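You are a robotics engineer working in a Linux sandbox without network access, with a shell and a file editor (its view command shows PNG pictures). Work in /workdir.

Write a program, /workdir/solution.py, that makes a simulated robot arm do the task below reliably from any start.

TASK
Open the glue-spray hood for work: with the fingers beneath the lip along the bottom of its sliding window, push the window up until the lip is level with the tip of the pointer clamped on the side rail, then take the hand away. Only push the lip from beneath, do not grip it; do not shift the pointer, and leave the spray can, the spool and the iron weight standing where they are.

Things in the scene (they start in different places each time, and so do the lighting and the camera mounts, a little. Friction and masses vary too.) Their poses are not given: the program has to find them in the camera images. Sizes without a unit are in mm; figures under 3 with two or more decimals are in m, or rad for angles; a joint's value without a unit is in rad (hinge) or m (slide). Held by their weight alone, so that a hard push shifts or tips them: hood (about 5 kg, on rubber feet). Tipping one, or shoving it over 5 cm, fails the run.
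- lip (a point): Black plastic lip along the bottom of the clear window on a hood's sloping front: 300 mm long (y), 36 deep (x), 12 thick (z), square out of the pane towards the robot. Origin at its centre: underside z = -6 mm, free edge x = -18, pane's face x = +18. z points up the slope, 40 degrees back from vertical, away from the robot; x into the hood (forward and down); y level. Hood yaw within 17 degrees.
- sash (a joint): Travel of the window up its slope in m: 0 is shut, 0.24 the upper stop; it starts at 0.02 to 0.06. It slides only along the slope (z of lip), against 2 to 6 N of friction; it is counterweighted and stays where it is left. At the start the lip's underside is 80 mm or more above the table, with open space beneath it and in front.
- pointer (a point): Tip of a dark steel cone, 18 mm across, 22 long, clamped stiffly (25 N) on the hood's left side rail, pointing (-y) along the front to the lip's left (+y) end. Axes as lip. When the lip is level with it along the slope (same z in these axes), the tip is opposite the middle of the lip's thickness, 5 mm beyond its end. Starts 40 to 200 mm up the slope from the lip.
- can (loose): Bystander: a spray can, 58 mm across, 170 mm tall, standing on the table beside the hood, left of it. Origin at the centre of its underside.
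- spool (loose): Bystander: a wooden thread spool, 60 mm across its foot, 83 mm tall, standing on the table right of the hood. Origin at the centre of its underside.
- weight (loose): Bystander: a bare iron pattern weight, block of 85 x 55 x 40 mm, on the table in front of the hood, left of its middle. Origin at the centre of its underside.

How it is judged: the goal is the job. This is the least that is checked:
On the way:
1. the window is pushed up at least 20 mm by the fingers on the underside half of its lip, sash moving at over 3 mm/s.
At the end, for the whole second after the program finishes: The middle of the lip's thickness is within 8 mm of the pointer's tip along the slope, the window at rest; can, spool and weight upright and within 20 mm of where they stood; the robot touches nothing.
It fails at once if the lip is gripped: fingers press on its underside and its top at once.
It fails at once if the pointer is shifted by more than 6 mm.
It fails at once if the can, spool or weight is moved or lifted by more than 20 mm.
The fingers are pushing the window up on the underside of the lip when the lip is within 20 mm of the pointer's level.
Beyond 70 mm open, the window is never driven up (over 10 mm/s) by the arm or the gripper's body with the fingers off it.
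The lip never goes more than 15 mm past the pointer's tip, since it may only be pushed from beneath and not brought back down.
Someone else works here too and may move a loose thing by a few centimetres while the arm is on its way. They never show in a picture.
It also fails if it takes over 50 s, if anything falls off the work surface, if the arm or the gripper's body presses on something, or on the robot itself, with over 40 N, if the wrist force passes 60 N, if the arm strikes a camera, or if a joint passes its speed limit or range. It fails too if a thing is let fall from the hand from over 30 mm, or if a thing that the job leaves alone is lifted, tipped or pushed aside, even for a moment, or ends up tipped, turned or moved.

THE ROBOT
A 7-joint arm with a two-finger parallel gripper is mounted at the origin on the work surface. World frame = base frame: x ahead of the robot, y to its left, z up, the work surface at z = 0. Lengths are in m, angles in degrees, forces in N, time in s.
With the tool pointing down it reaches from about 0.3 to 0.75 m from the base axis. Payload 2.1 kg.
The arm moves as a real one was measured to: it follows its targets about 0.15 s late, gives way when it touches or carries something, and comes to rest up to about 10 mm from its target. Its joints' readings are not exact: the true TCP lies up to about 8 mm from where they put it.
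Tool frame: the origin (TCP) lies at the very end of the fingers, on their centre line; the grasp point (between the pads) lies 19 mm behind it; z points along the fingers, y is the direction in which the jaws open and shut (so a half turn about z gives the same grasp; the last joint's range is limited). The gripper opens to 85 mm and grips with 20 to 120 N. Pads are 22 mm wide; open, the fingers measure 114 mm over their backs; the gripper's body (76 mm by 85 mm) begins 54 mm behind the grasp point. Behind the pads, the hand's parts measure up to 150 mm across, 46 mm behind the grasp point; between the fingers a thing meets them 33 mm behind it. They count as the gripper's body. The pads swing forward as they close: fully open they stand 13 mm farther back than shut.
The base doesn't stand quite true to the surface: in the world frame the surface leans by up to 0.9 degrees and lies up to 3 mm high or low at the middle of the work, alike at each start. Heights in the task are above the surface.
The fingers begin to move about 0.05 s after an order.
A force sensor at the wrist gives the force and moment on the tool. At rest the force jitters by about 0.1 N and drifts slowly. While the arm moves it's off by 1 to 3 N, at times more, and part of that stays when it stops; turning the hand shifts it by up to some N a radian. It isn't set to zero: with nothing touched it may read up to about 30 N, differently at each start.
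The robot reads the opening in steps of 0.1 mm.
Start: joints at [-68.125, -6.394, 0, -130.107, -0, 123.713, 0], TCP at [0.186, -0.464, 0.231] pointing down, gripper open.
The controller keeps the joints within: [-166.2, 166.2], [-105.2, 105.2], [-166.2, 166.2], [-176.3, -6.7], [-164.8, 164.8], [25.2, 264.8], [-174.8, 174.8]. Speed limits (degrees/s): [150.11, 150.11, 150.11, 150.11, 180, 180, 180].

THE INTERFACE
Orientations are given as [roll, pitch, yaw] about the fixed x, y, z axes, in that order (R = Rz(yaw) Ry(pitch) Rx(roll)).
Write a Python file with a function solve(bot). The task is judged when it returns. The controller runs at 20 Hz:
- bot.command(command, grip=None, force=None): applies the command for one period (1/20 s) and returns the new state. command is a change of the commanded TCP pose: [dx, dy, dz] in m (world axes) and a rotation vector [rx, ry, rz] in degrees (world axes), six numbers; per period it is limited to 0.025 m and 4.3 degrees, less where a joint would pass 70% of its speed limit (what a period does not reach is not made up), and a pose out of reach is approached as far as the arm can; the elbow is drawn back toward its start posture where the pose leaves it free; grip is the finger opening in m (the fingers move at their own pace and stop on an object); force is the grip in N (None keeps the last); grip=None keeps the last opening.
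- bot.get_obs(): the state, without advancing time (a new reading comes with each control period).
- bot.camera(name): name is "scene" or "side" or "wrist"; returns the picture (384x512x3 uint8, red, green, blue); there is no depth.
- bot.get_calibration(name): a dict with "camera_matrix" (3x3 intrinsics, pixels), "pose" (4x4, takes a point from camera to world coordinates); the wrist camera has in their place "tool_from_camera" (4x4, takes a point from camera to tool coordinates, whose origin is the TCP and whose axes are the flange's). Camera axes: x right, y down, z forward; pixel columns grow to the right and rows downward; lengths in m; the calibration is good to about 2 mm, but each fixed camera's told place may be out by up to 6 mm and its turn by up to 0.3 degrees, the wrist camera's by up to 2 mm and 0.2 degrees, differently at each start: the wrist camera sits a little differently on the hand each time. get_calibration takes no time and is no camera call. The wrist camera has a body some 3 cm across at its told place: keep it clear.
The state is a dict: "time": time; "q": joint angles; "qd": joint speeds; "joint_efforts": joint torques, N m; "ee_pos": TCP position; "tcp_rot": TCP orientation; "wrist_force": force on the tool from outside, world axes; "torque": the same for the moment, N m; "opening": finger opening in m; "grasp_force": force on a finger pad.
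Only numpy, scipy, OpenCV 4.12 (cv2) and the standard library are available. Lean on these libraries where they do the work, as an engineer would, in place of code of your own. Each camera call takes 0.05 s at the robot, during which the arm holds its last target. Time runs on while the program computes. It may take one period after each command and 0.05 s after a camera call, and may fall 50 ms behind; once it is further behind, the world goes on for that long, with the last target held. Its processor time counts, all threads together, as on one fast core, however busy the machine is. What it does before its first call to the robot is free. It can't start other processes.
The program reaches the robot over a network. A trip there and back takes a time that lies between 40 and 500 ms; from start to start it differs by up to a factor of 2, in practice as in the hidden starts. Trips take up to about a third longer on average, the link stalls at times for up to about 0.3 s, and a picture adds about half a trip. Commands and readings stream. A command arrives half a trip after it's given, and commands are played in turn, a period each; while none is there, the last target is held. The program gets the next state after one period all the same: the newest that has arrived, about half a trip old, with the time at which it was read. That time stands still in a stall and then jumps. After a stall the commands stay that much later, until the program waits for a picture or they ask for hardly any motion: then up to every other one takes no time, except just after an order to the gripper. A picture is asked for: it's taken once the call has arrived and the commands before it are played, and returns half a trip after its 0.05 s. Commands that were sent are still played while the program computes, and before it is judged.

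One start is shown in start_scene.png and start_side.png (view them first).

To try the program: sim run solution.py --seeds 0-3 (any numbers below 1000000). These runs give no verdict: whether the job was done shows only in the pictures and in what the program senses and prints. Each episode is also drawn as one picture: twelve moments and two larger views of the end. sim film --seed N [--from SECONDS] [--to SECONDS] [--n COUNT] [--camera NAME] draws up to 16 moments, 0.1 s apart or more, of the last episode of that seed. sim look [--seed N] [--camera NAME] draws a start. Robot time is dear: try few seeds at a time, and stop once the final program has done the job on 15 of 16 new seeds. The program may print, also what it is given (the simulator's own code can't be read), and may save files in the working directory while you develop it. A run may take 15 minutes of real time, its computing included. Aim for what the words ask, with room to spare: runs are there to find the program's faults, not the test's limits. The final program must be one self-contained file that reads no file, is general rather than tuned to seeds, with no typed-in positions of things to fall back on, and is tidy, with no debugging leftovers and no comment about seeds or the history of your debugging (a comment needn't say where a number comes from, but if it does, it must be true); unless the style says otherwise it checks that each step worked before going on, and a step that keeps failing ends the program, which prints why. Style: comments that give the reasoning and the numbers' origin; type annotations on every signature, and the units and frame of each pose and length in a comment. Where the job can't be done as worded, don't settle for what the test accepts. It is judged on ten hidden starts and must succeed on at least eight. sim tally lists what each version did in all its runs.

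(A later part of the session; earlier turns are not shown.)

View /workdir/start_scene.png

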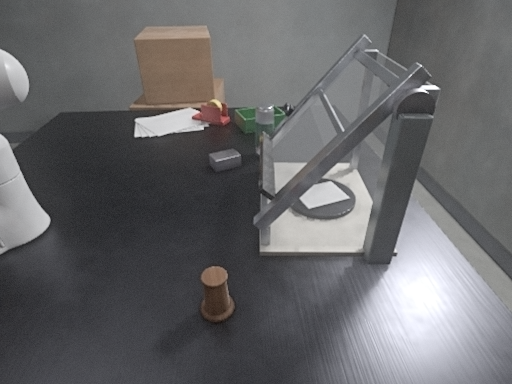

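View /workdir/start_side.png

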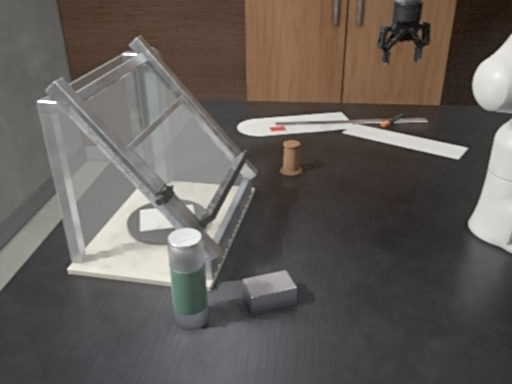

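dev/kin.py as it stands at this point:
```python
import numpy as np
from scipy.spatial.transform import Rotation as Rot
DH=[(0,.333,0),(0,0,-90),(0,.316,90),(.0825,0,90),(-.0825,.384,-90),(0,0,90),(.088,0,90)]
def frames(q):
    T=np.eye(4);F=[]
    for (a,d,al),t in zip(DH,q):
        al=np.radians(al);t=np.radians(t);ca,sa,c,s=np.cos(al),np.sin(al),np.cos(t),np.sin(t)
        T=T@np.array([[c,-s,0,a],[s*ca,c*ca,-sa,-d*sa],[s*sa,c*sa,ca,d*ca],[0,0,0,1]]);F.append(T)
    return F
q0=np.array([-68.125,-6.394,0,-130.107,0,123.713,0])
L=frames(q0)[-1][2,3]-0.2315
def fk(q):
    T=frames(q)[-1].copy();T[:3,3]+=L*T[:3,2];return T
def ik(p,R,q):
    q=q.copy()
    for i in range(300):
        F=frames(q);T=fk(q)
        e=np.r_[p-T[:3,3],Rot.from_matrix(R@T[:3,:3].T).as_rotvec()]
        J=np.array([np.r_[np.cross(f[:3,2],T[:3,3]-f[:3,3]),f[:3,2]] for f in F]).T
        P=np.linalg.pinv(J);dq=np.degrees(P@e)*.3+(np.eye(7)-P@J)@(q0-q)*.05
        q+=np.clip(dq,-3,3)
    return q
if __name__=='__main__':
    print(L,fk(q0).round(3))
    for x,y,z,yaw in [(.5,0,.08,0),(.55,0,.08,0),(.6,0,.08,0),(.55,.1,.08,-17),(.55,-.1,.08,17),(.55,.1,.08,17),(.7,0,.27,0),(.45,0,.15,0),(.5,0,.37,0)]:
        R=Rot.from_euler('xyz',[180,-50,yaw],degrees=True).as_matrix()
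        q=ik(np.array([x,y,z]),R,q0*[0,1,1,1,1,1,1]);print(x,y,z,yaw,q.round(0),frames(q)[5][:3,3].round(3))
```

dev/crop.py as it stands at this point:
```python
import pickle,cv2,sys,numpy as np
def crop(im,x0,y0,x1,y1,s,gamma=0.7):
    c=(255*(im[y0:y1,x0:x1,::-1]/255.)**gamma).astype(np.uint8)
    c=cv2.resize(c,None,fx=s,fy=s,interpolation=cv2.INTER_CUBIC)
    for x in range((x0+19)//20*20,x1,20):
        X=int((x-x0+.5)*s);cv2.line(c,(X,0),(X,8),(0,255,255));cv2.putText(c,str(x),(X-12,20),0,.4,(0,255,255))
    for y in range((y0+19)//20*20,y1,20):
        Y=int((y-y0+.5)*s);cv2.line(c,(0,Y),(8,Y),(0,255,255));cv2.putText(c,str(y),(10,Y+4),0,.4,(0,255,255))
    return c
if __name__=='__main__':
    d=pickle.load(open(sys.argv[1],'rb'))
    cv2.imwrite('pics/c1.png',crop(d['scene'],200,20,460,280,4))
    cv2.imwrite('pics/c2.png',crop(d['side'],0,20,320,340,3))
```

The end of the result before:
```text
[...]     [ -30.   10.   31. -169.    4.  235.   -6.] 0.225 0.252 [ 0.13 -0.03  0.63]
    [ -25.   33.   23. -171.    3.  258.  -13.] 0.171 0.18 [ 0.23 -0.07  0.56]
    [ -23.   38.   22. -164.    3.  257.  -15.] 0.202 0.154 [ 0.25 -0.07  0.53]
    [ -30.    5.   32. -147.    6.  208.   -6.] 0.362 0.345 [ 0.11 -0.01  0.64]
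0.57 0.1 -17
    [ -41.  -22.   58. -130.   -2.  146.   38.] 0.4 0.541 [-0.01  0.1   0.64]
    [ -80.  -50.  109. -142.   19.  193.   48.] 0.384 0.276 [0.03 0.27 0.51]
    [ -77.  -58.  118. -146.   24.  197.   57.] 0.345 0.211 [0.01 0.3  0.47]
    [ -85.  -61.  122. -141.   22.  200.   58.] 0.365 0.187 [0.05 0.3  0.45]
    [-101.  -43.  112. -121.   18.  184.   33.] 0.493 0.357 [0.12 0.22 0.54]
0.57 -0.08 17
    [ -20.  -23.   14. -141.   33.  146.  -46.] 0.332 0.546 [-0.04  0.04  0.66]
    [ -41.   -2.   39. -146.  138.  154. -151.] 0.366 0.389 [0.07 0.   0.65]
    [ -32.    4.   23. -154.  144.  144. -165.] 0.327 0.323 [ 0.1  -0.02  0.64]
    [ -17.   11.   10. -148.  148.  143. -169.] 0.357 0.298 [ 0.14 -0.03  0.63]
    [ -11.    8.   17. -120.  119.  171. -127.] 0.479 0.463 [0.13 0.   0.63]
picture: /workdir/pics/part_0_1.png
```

```bash
cd /workdir; cat > dev/t3.py <<'E'
import sys,pickle;sys.path.insert(0,'dev')
from kin import *
d=pickle.load(open('data/g1.pkl','rb'))
for o in d['wobs']:
    q=o['q'];F=frames(q);T=fk(q)
    J=np.array([np.r_[np.cross(f[:3,2],T[:3,3]-f[:3,3]),f[:3,2]] for f in F]).T
    print(((np.eye(7)-np.linalg.pinv(J)@J)@(q0-q)).round(1),o['qd'].round(1),(T[:3,3]-o['ee_pos']).round(4))
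E
python3 dev/t3.py
```

View /workdir/pics/part_0_1.png

```text
[-3.3  0.3  3.2  0.3  3.8 -0.8 -2.7] [ 1.4 -0.1 -1.2 -0.1 -0.1  0.3  0. ] [-0.0001 -0.      0.0001]
[ 2.9  0.7 -3.7 -0.5 -6.6  1.   4.6] [0.  0.1 0.  0.1 0.1 0.  0.4] [-0.0001 -0.      0.0001]
[-0.8 -0.9  1.2  0.1  3.3 -0.1 -2.4] [  2.6   3.1  -4.1  -0.1 -10.    0.    7.2] [-0.0001  0.      0.0001]
```

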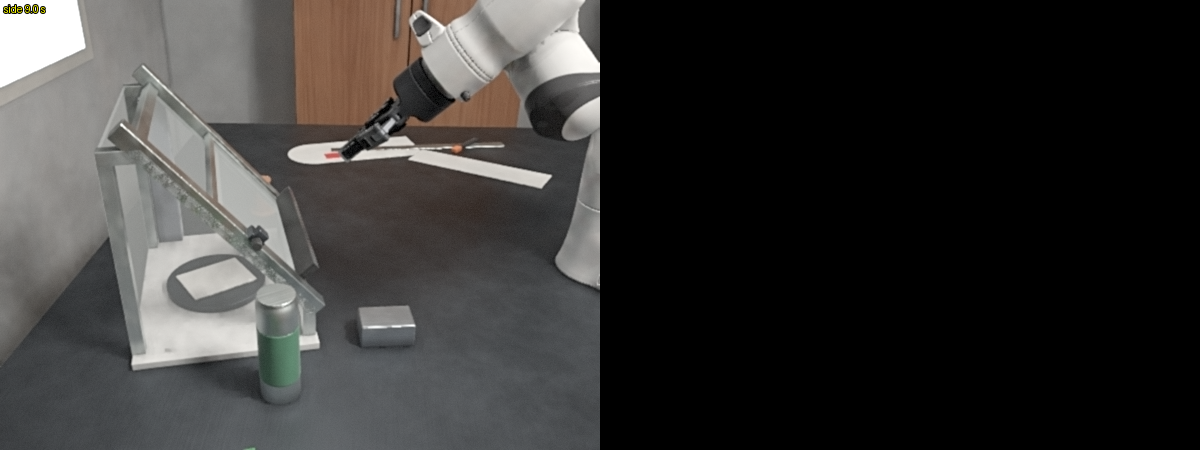

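```bash
cd /workdir; cat > solution.py <<'E'
"""Push the glue-spray hood's window up until its lip is level with the pointer.

1. The fixed cameras find the hood, by matching a model made of boxes to the pictures' edges.
2. The wrist camera finds the lip and the pointer from in front of the hood.
3. The shut fingers go in beneath the lip and push it up the slope. The window cannot be brought
   back down, so the first stroke stops short and the rest is done in small ones. Each is sized
   from a picture that holds both lip and pointer, so the arm's own errors drop out of the gap.
4. The hand backs away and checks the result from in front.

Lengths are in m, angles in rad, forces in N and times in s unless a comment says otherwise.
A pose is a 4x4 matrix that takes a point from the thing's frame to the world frame.

Frames
  world  the robot's base frame.
  slope  fixed to the hood, with the lip's axes: x into the hood, y to the left, z up the slope.
         The lip's centre travels along its z axis, and z = 0 at the side rails' lower ends.
  level  fixed to the hood, upright: origin on the table below the slope frame's, the same y.
  tool   origin at the TCP, z along the fingers; the wrist camera rides on its -x side.
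"""
from __future__ import annotations

from dataclasses import dataclass, replace
from typing import Any

import cv2
import numpy as np
from scipy.optimize import least_squares
from scipy.spatial.transform import Rotation

Array = np.ndarray
Span = tuple[float, float]


class StepFailed(Exception):
    """A step did not work, and it would be unsafe or pointless to go on."""


def make_pose(rotation: Rotation, position: Any) -> Array:
    """The 4x4 matrix of a rotation and a position (m) given in the same frame."""
    pose = np.eye(4)
    pose[:3, :3], pose[:3, 3] = rotation.as_matrix(), position
    return pose


def apply(pose: Array, points: Array) -> Array:
    """Points (..., 3) in m, taken from the pose's own frame to the frame it is given in."""
    return points @ pose[:3, :3].T + pose[:3, 3]


# ------------------------------------------------------------------------------ the hood's shape
# The 40 degree slope and the sizes of lip and cone are the task's. The other sizes were measured
# in pictures from the three cameras, and are good to a millimetre or two.

LEVEL_FROM_SLOPE = make_pose(Rotation.from_euler("y", 40, degrees=True), [0, 0, 0.0823])
SLOPE_FROM_LEVEL = np.linalg.inv(LEVEL_FROM_SLOPE)
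UP_SLOPE = np.array([0.0, 0.0, 1.0])  # slope frame
LIP_HALF_THICKNESS = 0.006  # m along the slope


@dataclass(frozen=True)
class Box:
    """An opaque box: its spans in m in the slope frame, or in the level frame if `level`."""

    x: Span
    y: Span
    z: Span
    level: bool = False

    def edges(self) -> Array:
        """The twelve edges as pairs of points (12, 2, 3), in m in the slope frame."""
        corners = np.array([[x, y, z] for x in self.x for y in self.y for z in self.z])
        if self.level:
            corners = apply(SLOPE_FROM_LEVEL, corners)
        return corners[[(i, i | bit) for bit in (1, 2, 4) for i in range(8) if not i & bit]]

    def hides(self, points: Array, eye: Array) -> Array:
        """Whether the box lies between each point and the eye (both in m, slope frame)."""
        if self.level:
            points, eye = apply(LEVEL_FROM_SLOPE, points), apply(LEVEL_FROM_SLOPE, eye)
        low, high = np.array([self.x, self.y, self.z]).T
        skin = 1e-4  # m; keeps a box from hiding its own near edges
        ray = eye - points + 1e-12
        a, b = (low + skin - points) / ray, (high - skin - points) / ray
        return np.maximum(np.minimum(a, b).max(-1), 0) < np.minimum(np.maximum(a, b).min(-1), 1)


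class Part:
    """A rigid group of boxes, its edges cut into short pieces that are matched one by one."""

    def __init__(self, boxes: list[Box], piece_length: float, lines: Any = ()) -> None:
        """`piece_length` in m; `lines` are further outlines, as pairs of points (m, slope frame)."""
        self.boxes = boxes
        pieces = []
        for start, end in [*np.concatenate([box.edges() for box in boxes]), *np.array(lines)]:
            count = int(np.ceil(np.linalg.norm(end - start) / piece_length))
            knots = np.linspace(start, end, count + 1)
            pieces.append(np.stack([knots[:-1], knots[1:]], axis=1))
        self.pieces = np.concatenate(pieces)  # (n, 2, 3), m, slope frame

    def hides(self, points: Array, eye: Array) -> Array:
        """Whether the part lies between each point and the eye (both in m, slope frame)."""
        return np.any([box.hides(points, eye) for box in self.boxes], axis=0)


FRAME = Part([
    Box((0.0108, 0.0352), (0.1578, 0.1805), (0.0, 0.4071)),  # left rail
    Box((0.0108, 0.0352), (-0.1805, -0.1578), (0.0, 0.4071)),  # right rail
    Box((0.0218, 0.3129), (-0.2, 0.2), (0.0062, 0.0182), level=True),  # floor
], piece_length=0.025)
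# The window is given with the lip's centre at z = 0, the pointer with its tip at z = 0.
WINDOW = Part([
    Box((-0.018, 0.018), (-0.15, 0.15), (-0.006, 0.006)),  # lip
], piece_length=0.015)
POINTER = Part([
    Box((-0.0168, -0.0045), (0.1771, 0.1923), (-0.0084, 0.0084)),  # post that carries the cone
    Box((-0.0045, 0.0108), (0.164, 0.19), (-0.0121, 0.0121)),  # saddle on the rail
], piece_length=0.007, lines=[[(-0.007, 0.155, 0), (-0.007, 0.177, side * 0.009)] for side in (-1, 1)])


@dataclass(frozen=True)
class Hood:
    """What is believed about the hood."""

    pose: Array  # slope frame in the world frame
    lip: float  # z of the lip's centre, m, slope frame
    pointer: float  # z of the pointer's tip, m, slope frame

    @property
    def gap(self) -> float:
        """How far the lip has still to go up the slope, in m."""
        return self.pointer - self.lip

    def parts(self) -> list[tuple[Part, Array]]:
        """Each part with its offset (m, slope frame)."""
        return [(FRAME, np.zeros(3)), (WINDOW, self.lip * UP_SLOPE), (POINTER, self.pointer * UP_SLOPE)]


# ---------------------------------------------------------------------------------------- vision

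# Outline of the shut gripper as the wrist camera sees it (m, tool frame), traced in its picture.
GRIPPER_OUTLINE = np.array(OUTLINE)
EDGE_GRADIENT = 4.0  # grey levels per pixel at which an edge counts half; well above the noise


def edge_strength(gradient: Array) -> Array:
    """0 to 1. It saturates, so that a few glints cannot outvote many faint edges."""
    return gradient ** 2 / (gradient ** 2 + EDGE_GRADIENT ** 2)


def normals(ends: Array) -> Array:
    """Unit normals (..., 2) of line segments (..., 2, 2) in a picture."""
    along = ends[..., 1, :] - ends[..., 0, :]
    return along[..., ::-1] * [1, -1] / (np.linalg.norm(along, axis=-1, keepdims=True) + 1e-9)


class View:
    """One picture, reduced to its grey-level gradient, with the camera that took it."""

    def __init__(self, image: Array, intrinsics: Array, pose: Array) -> None:
        """`intrinsics` in pixels; `pose` is the camera in the world frame."""
        self.intrinsics, self.pose = intrinsics, pose
        grey = cv2.cvtColor(image, cv2.COLOR_RGB2GRAY).astype(np.float32)
        grey = cv2.GaussianBlur(grey, (0, 0), 0.8)
        self.gradient = np.dstack([cv2.Sobel(grey, -1, 1, 0), cv2.Sobel(grey, -1, 0, 1)]) / 8

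    def project(self, frame: Array, points: Array) -> Array:
        """Pixels of points (m) given in a frame whose pose in the world is `frame`."""
        rays = apply(np.linalg.inv(self.pose) @ frame, points) @ self.intrinsics.T
        return rays[..., :2] / np.maximum(rays[..., 2:], 1e-3)

    def eye(self, frame: Array) -> Array:
        """The camera's place (m) in a frame whose pose in the world is `frame`."""
        return apply(np.linalg.inv(frame), self.pose[:3, 3])

    def blank_gripper(self, tool: Array) -> None:
        """Wipe out the gripper's own edges, with a 6 pixel rim. `tool` is in the world frame."""
        outline = self.project(tool, GRIPPER_OUTLINE)
        below = [[outline[-1, 0], 1000], [outline[0, 0], 1000]]
        mask = cv2.fillPoly(np.zeros(self.gradient.shape[:2], np.uint8), [np.int32([*outline, *below])], 1)
        self.gradient[cv2.dilate(mask, np.ones((13, 13), np.uint8)) > 0] = 0

    def edge_at(self, ends: Array) -> Array:
        """Gradient across each of the segments (m, n, 2, 2), less that along it; 0 outside."""
        across = normals(ends)
        samples = [ends[..., 0, :] * (1 - t) + ends[..., 1, :] * t for t in (0.2, 0.4, 0.6, 0.8)]
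        mean = np.mean([cv2.remap(self.gradient, np.float32(p), None, cv2.INTER_LINEAR) for p in samples], 0)
        along = mean[..., 0] * across[..., 1] - mean[..., 1] * across[..., 0]
        return np.maximum(np.abs((mean * across).sum(-1)) - np.abs(along), 0)


def standing_pose(x: float, y: float, yaw: float) -> Array:
    """Slope frame of a hood whose level frame is at x, y (m) and yaw (rad) in the world."""
    return make_pose(Rotation.from_euler("z", yaw), [x, y, 0]) @ LEVEL_FROM_SLOPE


def search_table(views: list[View]) -> tuple[Array, float]:
    """Try the hood's frame at every place within reach, 1 cm and 2.5 degrees apart.

    Returns the best slope frame (in the world frame) and its lead over any place 4 cm from it.
    """
    xs, ys = np.arange(0.40, 0.75, 0.01), np.arange(-0.25, 0.25, 0.01)  # m, world frame
    yaws = np.radians(np.arange(-20, 21, 2.5))  # the task allows 17 degrees
    places = np.stack(np.meshgrid(xs, ys, [0.0]), -1).reshape(-1, 3)
    votes = np.zeros((len(yaws), len(places)))
    directions = 12
    for view in views:
        # One map for each direction of edge, spread to bridge the grid's steps. The local mean
        # is taken off, or clutter would draw votes merely by being full of edges.
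        maps = []
        for angle in np.arange(directions) * np.pi / directions:
            across = np.abs(view.gradient @ np.float32([np.cos(angle), np.sin(angle)]))
            along = np.abs(view.gradient @ np.float32([-np.sin(angle), np.cos(angle)]))
            edges = edge_strength(np.maximum(across - 2 * along, 0))
            edges = cv2.GaussianBlur(cv2.dilate(edges, np.ones((3, 3))), (0, 0), 1.5)
            maps.append(edges - cv2.blur(edges, (31, 31)))
        camera = view.intrinsics @ np.linalg.inv(view.pose)[:3]
        for row, yaw in zip(votes, yaws):
            # Which edges show, and their directions, change little over the table.
            typical = standing_pose(xs.mean(), ys.mean(), yaw)
            pieces = FRAME.pieces[~FRAME.hides(FRAME.pieces.mean(1), view.eye(typical))]
            nx, ny = normals(view.project(typical, pieces)).T
            direction = np.round(np.arctan2(ny, nx) * directions / np.pi).astype(int) % directions
            rays = apply(camera @ standing_pose(0, 0, yaw), pieces.mean(1))
            rays = np.float32(rays)[:, None] + np.float32(places @ camera[:, :3].T)
            pixels = rays[..., :2] / rays[..., 2:]
            for k in np.unique(direction):
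                row += cv2.remap(maps[k], pixels[direction == k], None, cv2.INTER_NEAREST).sum(0)
    i, j = np.unravel_index(votes.argmax(), votes.shape)
    rival = votes[:, np.linalg.norm(places - places[j], axis=1) > 0.04].max()
    return standing_pose(*places[j, :2], yaws[i]), votes[i, j] / max(rival, 1.0)


def match(view: View, frame: Array, part: Part, offsets: Array) -> Array:
    """How much of the part's outline shows (in pieces) at each offset (n, 3; m, slope frame).

    `frame` is the slope frame in the world frame.
    """
    eye = view.eye(frame)
    if np.ptp(offsets, axis=0).max() < 0.05:
        eyes = eye - offsets.mean(0, keepdims=True)  # over 5 cm the same edges show
    else:
        eyes = eye - offsets
    shown = ~part.hides(part.pieces.mean(1)[None], eyes[:, None])
    ever = shown.any(0)
    ends = view.project(frame, part.pieces[ever] + offsets[:, None, None])
    return (edge_strength(view.edge_at(ends)) * shown[:, ever]).sum(1)


def slide(view: View, frame: Array, part: Part, span: Span) -> tuple[float, float]:
    """Slide a part over a span of z (m, slope frame); `frame` is the slope frame in the world.

    Returns the z that fits best, and its lead over any z more than 5 mm from it.
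    """
    levels = np.arange(*span, 0.0005)
    votes = match(view, frame, part, levels[:, None] * UP_SLOPE)
    best = levels[votes.argmax()]
    return best, votes.max() / max(votes[np.abs(levels - best) > 0.005].max(), 1.0)


def align(view: View, frame: Array, reach: float) -> Array:
    """Shift the slope frame (given in the world) up to `reach` (m) in its y and z to fit the rails."""
    steps = np.linspace(-reach, reach, 21)
    offsets = np.stack(np.meshgrid([0.0], steps, steps), -1).reshape(-1, 3)
    # Where only the rails' sides show, z is free: a slight pull to the middle settles the tie.
    votes = match(view, frame, FRAME, offsets) - ((offsets / reach) ** 2).sum(1)
    return frame @ make_pose(Rotation.identity(), offsets[votes.argmax()])


def refine(views: list[View], hood: Hood, radii: tuple[float, ...], parts: tuple[Part, ...]) -> Hood:
    """Least-squares fit of the given parts to the nearest edges, once for each radius (pixels)."""
    # Unknowns: shift (m) and turn (rad) in the slope frame, then the moves (m) of lip and pointer.
    # Their spreads are those of the calibration and the joint readings as the task gives them.
    spread = np.array([0.005] * 3 + [0.008] * 3 + [0.005] * 2)
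    pivot = 0.1 * UP_SLOPE  # m, slope frame; turning about the front's middle decouples the shift

    def moved(x: Array) -> Hood:
        turn = Rotation.from_rotvec(x[3:6])
        pose = hood.pose @ make_pose(turn, x[:3] + pivot - turn.apply(pivot))
        return Hood(pose, hood.lip + x[6], hood.pointer + x[7])

    def residuals(x: Array, matches: list[tuple]) -> Array:
        now = moved(x)
        offsets = dict(now.parts())
        errors = [((view.project(now.pose, points + offsets[part]) - found) * across).sum(1) * weight
                  for view, part, points, found, across, weight in matches]
        return np.concatenate([*errors, x / spread])

    x = np.zeros(8)
    for radius in radii:
        now, matches = moved(x), []
        steps = np.arange(-radius, radius + 0.1, 0.25)
        for view in views:
            eye = view.eye(now.pose)
            placed = [(part, offset) for part, offset in now.parts() if part in parts]
            for part, offset in placed:
                middles = part.pieces.mean(1) + offset
                shown = ~np.any([other.hides(middles - at, eye - at) for other, at in placed], axis=0)
                ends = view.project(now.pose, part.pieces[shown] + offset)
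                across = normals(ends)
                profile = view.edge_at(ends + steps[:, None, None, None] * across[:, None])
                peak = (profile * np.exp(-(steps[:, None] / radius) ** 2 / 2)).argmax(0)
                weight = edge_strength(profile[peak, np.arange(len(peak))])
                weight[(peak == 0) | (peak == len(steps) - 1)] = 0
                found = ends.mean(1) + steps[peak, None] * across
                matches.append((view, part, part.pieces[shown].mean(1), found, across, weight))
        x = least_squares(residuals, x, args=(matches,), loss="soft_l1", x_scale=spread, max_nfev=6).x
    return moved(x)


# ------------------------------------------------------------------------------------------- arm

PERIOD = 0.05  # s, the controller's
TURN_RATE = np.radians(45)  # rad/s on average; a move peaks at 1.5 times its average
# The window takes up to 6 N and the sensor is off by some N in motion: more is a collision.
FORCE_LIMIT = 22.0


class Arm:
    """Smooth moves of the tool, watched by the force sensor, and the pictures."""

    def __init__(self, bot: Any) -> None:
        self.bot = bot
        self.rest_force = bot.get_obs()["wrist_force"]  # N, world axes; the sensor is not zeroed

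    def time(self) -> float:
        """Seconds since the start, as of the newest reading."""
        return self.bot.get_obs()["time"]

    def tool(self) -> Array:
        """The tool's pose in the world frame, as the joints read."""
        state = self.bot.get_obs()
        return make_pose(Rotation.from_euler("xyz", state["tcp_rot"], degrees=True), state["ee_pos"])

    def step(self, change: Array, guarded: bool = True) -> None:
        """One period with the gripper shut; `change` is in m and degrees, world axes."""
        state = self.bot.command(change, grip=0.0, force=20.0)
        force = np.linalg.norm(state["wrist_force"] - self.rest_force)
        if guarded and force > FORCE_LIMIT:
            raise StepFailed(f"the hand met {force:.0f} N, more than the window should take")

    def move(self, poses: list[Array], speed: float, guarded: bool = True) -> None:
        """Go through tool poses (world frame) in straight lines at `speed` (m/s) on average.

        The path starts from where the tool is, not from its last target, so the distance by
        which the arm rests off its target is carried along rather than taken up with a jerk.
        """
        poses = [self.tool(), *poses]
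        legs = np.array([[*(b[:3, 3] - a[:3, 3]), *Rotation.from_matrix(b[:3, :3] @ a[:3, :3].T).as_rotvec()]
                         for a, b in zip(poses, poses[1:])])
        durations = np.maximum(np.linalg.norm(legs[:, :3], axis=1) / speed,
                               np.linalg.norm(legs[:, 3:], axis=1) / TURN_RATE) + 1e-6
        legs[:, 3:] = np.degrees(legs[:, 3:])
        phase = np.linspace(0, 1, max(int(durations.sum() / PERIOD), 6) + 1)
        elapsed = (3 * phase ** 2 - 2 * phase ** 3) * durations.sum()
        done = np.clip((elapsed[:, None] - (np.cumsum(durations) - durations)) / durations, 0, 1)
        for change in np.diff(done, axis=0) @ legs:
            self.step(change, guarded)

    def settle(self) -> None:
        """Hold for 0.5 s: the arm follows 0.15 s late and then creeps a little."""
        for _ in range(10):
            self.step(np.zeros(6), guarded=False)

    def fixed_view(self, name: str) -> View:
        """A picture from one of the fixed cameras."""
        calibration = self.bot.get_calibration(name)
        return View(self.bot.camera(name), calibration["camera_matrix"], calibration["pose"])

    def wrist_view(self) -> View:
        """A wrist picture with the arm at rest.

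        It is taken only after all commands have been played, so however slow the link is, the
        readings that come with it are those of the arm at the end of its move.
        """
        self.settle()
        image, calibration = self.bot.camera("wrist"), self.bot.get_calibration("wrist")
        tool = self.tool()
        view = View(image, calibration["camera_matrix"], tool @ calibration["tool_from_camera"])
        view.blank_gripper(tool)
        return view


# --------------------------------------------------------------------------------------- the job

# The lip starts 20 to 60 mm up its travel and the pointer 40 to 200 mm above it; the spans
# (m, slope frame) leave room on both sides.
LIP_SPAN: Span = (0.008, 0.080)
GAP_SPAN: Span = (0.028, 0.215)

# The fingers push 80 mm left of the lip's middle: from there the wrist camera sees the pointer
# too, while the hand (at most 75 mm to either side, and farther back) stays clear of it.
PUSH_Y = 0.080  # m, slope frame
PUSH_X = 0.002  # m, slope frame: the tips 20 mm in from the free edge and 16 mm short of the pane
CLEAR_X = -0.042  # m, slope frame: the tips 24 mm in front of the free edge
# Tipped up a little, the pads' ends bear on the underside, and nothing rubs on the lip's edge.
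PUSH_TILT = np.radians(6)
PAD_HALF_WIDTH = 0.011  # m, tool x
TOUCH_DROP = LIP_HALF_THICKNESS + PAD_HALF_WIDTH  # m the TCP is below the lip's centre as it pushes
ENTRY_DROP = TOUCH_DROP + 0.013  # m; the same on the way in, with room for the arm's errors
# The wrist camera looks 16.5 degrees above the fingers; tipped down as much, it faces the pane.
LOOK_TILT = np.radians(-16.5)

STOP_SHORT = 0.010  # m by which the long stroke ends short; the arm may rest that far off target
LEVEL_ENOUGH = 0.002  # m of gap at which pushing ends
TOLERANCE = 0.008  # m, the task's
LAST_STROKE_TIME = 40.0  # s; a stroke, backing away and the last look must still fit into 50 s
MIN_LEAD = 1.1  # how many times better than its best rival a match must be to be believed
ATTEMPTS = 3


def hand_at(hood: Hood, x: float, z: float, tilt: float = PUSH_TILT) -> Array:
    """Tool pose (world frame) with the TCP at x, PUSH_Y, z (m, slope frame).

    The fingers point into the hood, tipped up by `tilt` (rad), side by side along the lip.
    """
    square = Rotation.from_matrix([[0, 0, 1], [0, -1, 0], [1, 0, 0]])
    return hood.pose @ make_pose(Rotation.from_euler("y", -tilt) * square, [x, PUSH_Y, z])


def tcp_on_slope(arm: Arm, hood: Hood) -> Array:
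    """The TCP in m in the slope frame."""
    return apply(np.linalg.inv(hood.pose), arm.tool()[:3, 3])


def look(arm: Arm, hood: Hood, lip_span: Span, gap_span: Span | None) -> Hood:
    """Measure the hood anew with the wrist camera, from where the arm is.

    The lip is sought over `lip_span` (m, slope frame) and the pointer over `gap_span` (m above
    the lip), or not at all if that is None. The pose found takes in the arm's error at this
    posture, which is what a short move from here needs.
    """
    raise NotImplementedError
E
python3 - <<'E'
import pickle,numpy as np
d=pickle.load(open('/workdir/data/g1.pkl','rb'));K=d['wrist_cal']['camera_matrix'];T=d['wrist_cal']['tool_from_camera']
o=[]
for u,v,z in [(0,377,.06),(150,293,.085),(190,296,.10),(208,254,.138),(225,243,.15),(256,243,.15),(273,254,.138),(290,296,.10),(330,293,.085),(492,384,.06)]:
    o.append((T[:3,:3]@np.linalg.solve(K,[u,v,1])*z+T[:3,3]).round(4).tolist())
print(o)
E
```

```text
[[-0.0248, 0.0393, -0.0931], [-0.0249, 0.0206, -0.067], [-0.0157, 0.0134, -0.0541], [-0.0104, 0.0128, -0.016], [-0.0097, 0.0069, -0.0037], [-0.0096, -0.0065, -0.0037], [-0.0104, -0.0131, -0.016], [-0.0157, -0.0154, -0.0541], [-0.0248, -0.0235, -0.067], [-0.0236, -0.0457, -0.0935]]
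```

```bash
cd /workdir; python3 - <<'E'
s=open('solution.py').read()
s=s.replace('GRIPPER_OUTLINE = np.array(OUTLINE)','''GRIPPER_HALF = [(-0.024, 0.048, -0.096), (-0.025, 0.022, -0.067), (-0.016, 0.0145, -0.054),
                (-0.0104, 0.013, -0.016), (-0.0097, 0.007, -0.004)]
GRIPPER_OUTLINE = np.array(GRIPPER_HALF + [(x, -y, z) for x, y, z in reversed(GRIPPER_HALF)])''')
s=s.replace('''def align(view: View, frame: Array, reach: float) -> Array:
    """Shift the slope frame (given in the world) up to `reach` (m) in its y and z to fit the rails."""
    steps = np.linspace(-reach, reach, 21)
    offsets = np.stack(np.meshgrid([0.0], steps, steps), -1).reshape(-1, 3)
    # Where only the rails' sides show, z is free: a slight pull to the middle settles the tie.
    votes = match(view, frame, FRAME, offsets) - ((offsets / reach) ** 2).sum(1)
    return''','''def align(view: View, frame: Array, reach_y: float, reach_z: float) -> Array:
    """Shift the slope frame (given in the world) along its y and z, up to the reaches (m), to fit."""
    ys, zs = (np.arange(-reach, reach + 1e-6, 0.001) for reach in (reach_y, reach_z))
    offsets = np.stack(np.meshgrid([0.0], ys, zs), -1).reshape(-1, 3)
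    votes = match(view, frame, FRAME, offsets)
    return''')
s=s[:s.index('def look(')]+'''def find(view: View, frame: Array, part: Part, span: Span) -> float:
    """The z (m, slope frame) of the window or the pointer within a span, if it shows clearly."""
    level, lead = slide(view, frame, part, span)
    print('   lead', 'lip' if part is WINDOW else 'ptr', round(lead, 2), round(level - np.mean(span), 4))
    if lead < MIN_LEAD:
        raise StepFailed(f"the {'lip' if part is WINDOW else 'pointer'} does not show clearly")
    return level


def around(middle: float, reach: float) -> Span:
    """The span that reaches `reach` to either side of `middle` (m)."""
    return middle - reach, middle + reach


def measure_front(view: View, hood: Hood, lip_span: Span, gap_span: Span) -> Hood:
    """Hood, lip and pointer from a wrist picture of the whole front; spans in m along the slope."""
    hood = replace(hood, pose=align(view, hood.pose, 0.014, 0.014))
    hood = refine([view], hood, (4, 2), (FRAME,))
    lip = find(view, hood.pose, WINDOW, lip_span)
    pointer = find(view, hood.pose, POINTER, (lip + gap_span[0], lip + gap_span[1]))
    return refine([view], Hood(hood.pose, lip, pointer), (2, 1.5), (FRAME, WINDOW, POINTER))


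def measure_close(view: View, hood: Hood, with_pointer: bool) -> Hood:
    """Correct what is expected of the hood from a wrist picture taken at the lip."""
    pose = align(view, hood.pose, 0.008, 0.0)
    lip = find(view, pose, WINDOW, around(hood.lip, 0.010))
    seen = refine([view], Hood(pose, lip, lip + hood.gap), (4, 2), (FRAME, WINDOW))
    seen = replace(seen, pointer=seen.lip + hood.gap)
    if not with_pointer:
        return seen
    seen = replace(seen, pointer=find(view, seen.pose, POINTER, around(seen.pointer, 0.010)))
    return refine([view], seen, (2,), (FRAME, WINDOW, POINTER))


def look(arm: Arm, measure: Any, *arguments: Any) -> Hood:
    """Take a wrist picture and measure it, trying again if it was not clear."""
    for _ in range(ATTEMPTS - 1):
        try:
            return measure(arm.wrist_view(), *arguments)
        except StepFailed as failure:
            print(f"Looking again: {failure}.")
    return measure(arm.wrist_view(), *arguments)


def locate_hood(arm: Arm) -> Hood:
    """The hood's pose from the fixed cameras; lip and pointer are not known yet."""
    for _ in range(ATTEMPTS):
        views = [arm.fixed_view("scene"), arm.fixed_view("side")]
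        pose, lead = search_table(views)
        if lead >= MIN_LEAD:
            return refine(views, Hood(pose, 0.0, 0.0), (5, 3, 2), (FRAME,))
    raise StepFailed("the fixed cameras do not show the hood clearly")


def survey(arm: Arm, hood: Hood) -> Hood:
    """Go in front of the hood and find lip and pointer."""
    # From here the picture holds the whole front, up to the highest place of the pointer.
    viewpoint = hand_at(hood, -0.165, 0.195, LOOK_TILT)
    # Rise first and swing round the base, well over the spool and short of the hood.
    start = arm.tool()
    turn = Rotation.from_matrix([start[:3, :3], viewpoint[:3, :3]]).mean()
    halfway = (start[:3, 3] + viewpoint[:3, 3]) / 2
    arm.move([make_pose(turn, [*halfway[:2] * 1.1, viewpoint[2, 3]]), viewpoint], 0.22)
    return look(arm, measure_front, hood, LIP_SPAN, GAP_SPAN)


def reach_under(arm: Arm, hood: Hood) -> Hood:
    """Come down in front of the lip, check the place, and put the fingers beneath it."""
    arm.move([hand_at(hood, CLEAR_X - 0.01, hood.lip + 0.05), hand_at(hood, CLEAR_X, hood.lip - ENTRY_DROP)], 0.12)
    hood = look(arm, measure_close, hood, False)
    for _ in range(ATTEMPTS):
        print('   entry', tcp_on_slope(arm, hood) - [CLEAR_X, PUSH_Y, hood.lip - ENTRY_DROP])
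        if abs(hood.lip - ENTRY_DROP - tcp_on_slope(arm, hood)[2]) < 0.005:
            break
        arm.move([hand_at(hood, CLEAR_X, hood.lip - ENTRY_DROP)], 0.03)
        hood = look(arm, measure_close, hood, False)
    else:
        raise StepFailed("the fingers cannot be lined up with the space beneath the lip")
    arm.rest_force = arm.bot.get_obs()["wrist_force"]
    arm.move([hand_at(hood, PUSH_X, hood.lip - ENTRY_DROP)], 0.05)
    hood = look(arm, measure_close, hood, False)
    print('   under', tcp_on_slope(arm, hood) - [PUSH_X, PUSH_Y, hood.lip - ENTRY_DROP])
    return hood


def push(arm: Arm, hood: Hood) -> Hood:
    """Push the window up in ever shorter strokes until the lip is level with the pointer."""
    goal = hand_at(hood, PUSH_X, hood.pointer - STOP_SHORT - TOUCH_DROP)
    speed = 0.045
    while True:
        arm.move([goal], speed)
        arm.settle()
        view = arm.wrist_view()
        hood = measure_close(view, replace(hood, lip=tcp_on_slope(arm, hood)[2] + TOUCH_DROP), True)
        print('   gap', round(hood.gap, 4), (tcp_on_slope(arm, hood) - [0, 0, hood.lip]).round(4), arm.time())
        if hood.gap < LEVEL_ENOUGH or arm.time() > LAST_STROKE_TIME:
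            return hood
        goal, speed = arm.tool(), 0.015
        goal[:3, 3] += hood.pose[:3, 2] * hood.gap


def back_away(arm: Arm, hood: Hood) -> Hood:
    """Drop off the lip, back out, and measure the result from in front."""
    below = hood.lip - ENTRY_DROP
    arm.move([hand_at(hood, PUSH_X - 0.005, below), hand_at(hood, CLEAR_X, below)], 0.06)
    arm.move([hand_at(hood, -0.12, hood.lip + 0.04, LOOK_TILT)], 0.12)
    return look(arm, measure_front, hood, around(hood.lip, 0.015), around(hood.gap, 0.015))


def solve(bot: Any) -> None:
    """Do the job, and say how it ended."""
    arm = Arm(bot)
    try:
        hood = locate_hood(arm)
        hood = survey(arm, hood)
        print('survey', hood.pose[:3, 3].round(3), round(hood.lip, 4), round(hood.pointer, 4), arm.time())
        hood = reach_under(arm, hood)
        hood = push(arm, hood)
        hood = back_away(arm, hood)
        print(f"Done: the lip is {1000 * hood.gap:.1f} mm below the pointer.")
    except StepFailed as failure:
        print(f"Stopped: {failure}.")
'''
open('solution.py','w').write(s)
E
cat > dev/rec.py <<'E'

import pickle as _p, os as _o
_solve = solve
class _Rec:
    def __init__(s, bot): s.bot, s.log, s.pics = bot, [], []
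    def command(s, c, **k):
        o = s.bot.command(c, **k); s.log.append((np.array(c), o)); return o
    def camera(s, n):
        im = s.bot.camera(n); s.pics.append((n, im, s.bot.get_calibration(n), s.bot.get_obs())); return im
    def __getattr__(s, n): return getattr(s.bot, n)
def solve(bot):
    r = _Rec(bot)
    try: _solve(r)
    finally:
        print('end', bot.get_obs()['time'])
        if bot.get_obs()['time'] < 47: r.camera('side')
        name = '%.5f' % abs(bot.get_calibration('side')['pose'][0, 3])
        print('rec', name)
        _p.dump((r.log, r.pics), open(f'/workdir/rec/{name}.pkl', 'wb'))
E
mkdir -p rec; cat > dev/go.sh <<'E'
cd /workdir; cat solution.py dev/rec.py > dev/run.py; sim run dev/run.py --seeds $1
E
cat > dev/show.py <<'E'
import sys;sys.path.insert(0,'/workdir')
from solution import *
import pickle
def toolof(o): return make_pose(Rotation.from_euler("xyz", o["tcp_rot"], degrees=True), o["ee_pos"])
def mkview(n,im,cal,o):
    if n!='wrist': return View(im,cal['camera_matrix'],cal['pose'])
    v=View(im,cal['camera_matrix'],toolof(o)@cal['tool_from_camera']);v.blank_gripper(toolof(o));v.tool=toolof(o);return v
def draw(im,v,h,s=2):
    im=cv2.resize((255*(im[...,::-1]/255.)**.75).astype(np.uint8),None,fx=s,fy=s,interpolation=cv2.INTER_CUBIC);eye=v.eye(h.pose)
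    for (p,off),c in zip(h.parts(),[(0,0,255),(0,255,0),(0,255,255)]):
        m=p.pieces.mean(1)+off;sh=~np.any([q.hides(m-a,eye-a) for q,a in h.parts()],0)
        for a,b in (v.project(h.pose,p.pieces[sh]+off)+.5)*s-.5:
            a,b=a*.8+b*.2,a*.3+b*.7
            if max(abs(a).max(),abs(b).max())<5000: cv2.line(im,tuple((a*16).astype(int)),tuple((b*16).astype(int)),c,1,cv2.LINE_AA,4)
    if hasattr(v,'tool'): cv2.polylines(im,[np.int32(v.project(v.tool,GRIPPER_OUTLINE)*s)],False,(255,0,0))
    return im
E
cat > dev/t4.py <<'E'
from show import *
import time
d=pickle.load(open('data/g1.pkl','rb'))
V=[mkview(n,d[n],d[n+'_cal'],None) for n in('scene','side')]
t=time.time();p,l=search_table(V);h=refine(V,Hood(p,0,0),(5,3,2),(FRAME,));print(time.time()-t,l,h.pose[:3,3])
out=[]
for im,o in zip(d['wrist'],d['wobs']):
    v=mkview('wrist',im,d['wrist_cal'],o);t=time.time()
    try: g=measure_front(v,h,LIP_SPAN,GAP_SPAN)
    except StepFailed as e: print(e);g=h
    print(time.time()-t,g.pose[:3,3],g.lip,g.gap);out.append(draw(im,v,g))
out.append(draw(d['side'],V[1],replace(g,pose=h.pose)))
cv2.imwrite('pics/c1.png',np.vstack([np.hstack(out[:2]),np.hstack(out[2:])]))
E
python3 dev/t4.py
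```

View /workdir/pics/c1.png

```text
0.395336389541626 1.8354532035196116 [0.5311148  0.08733387 0.08126099]
   lead lip 1.19 0.0015
   lead ptr 2.16 -0.003
0.14475011825561523 [0.54210109 0.0815322  0.0840915 ] 0.04608915423374829 0.11768326594251977
   lead lip 1.4 0.002
   lead ptr 2.05 -0.003
0.1363983154296875 [0.54176577 0.08569039 0.08478103] 0.04615608656845747 0.11833424045812135
   lead lip 1.82 0.001
   lead ptr 1.56 -0.0055
0.1572425365447998 [0.53835804 0.08807909 0.08497447] 0.045723392969580896 0.11648872289304882
```

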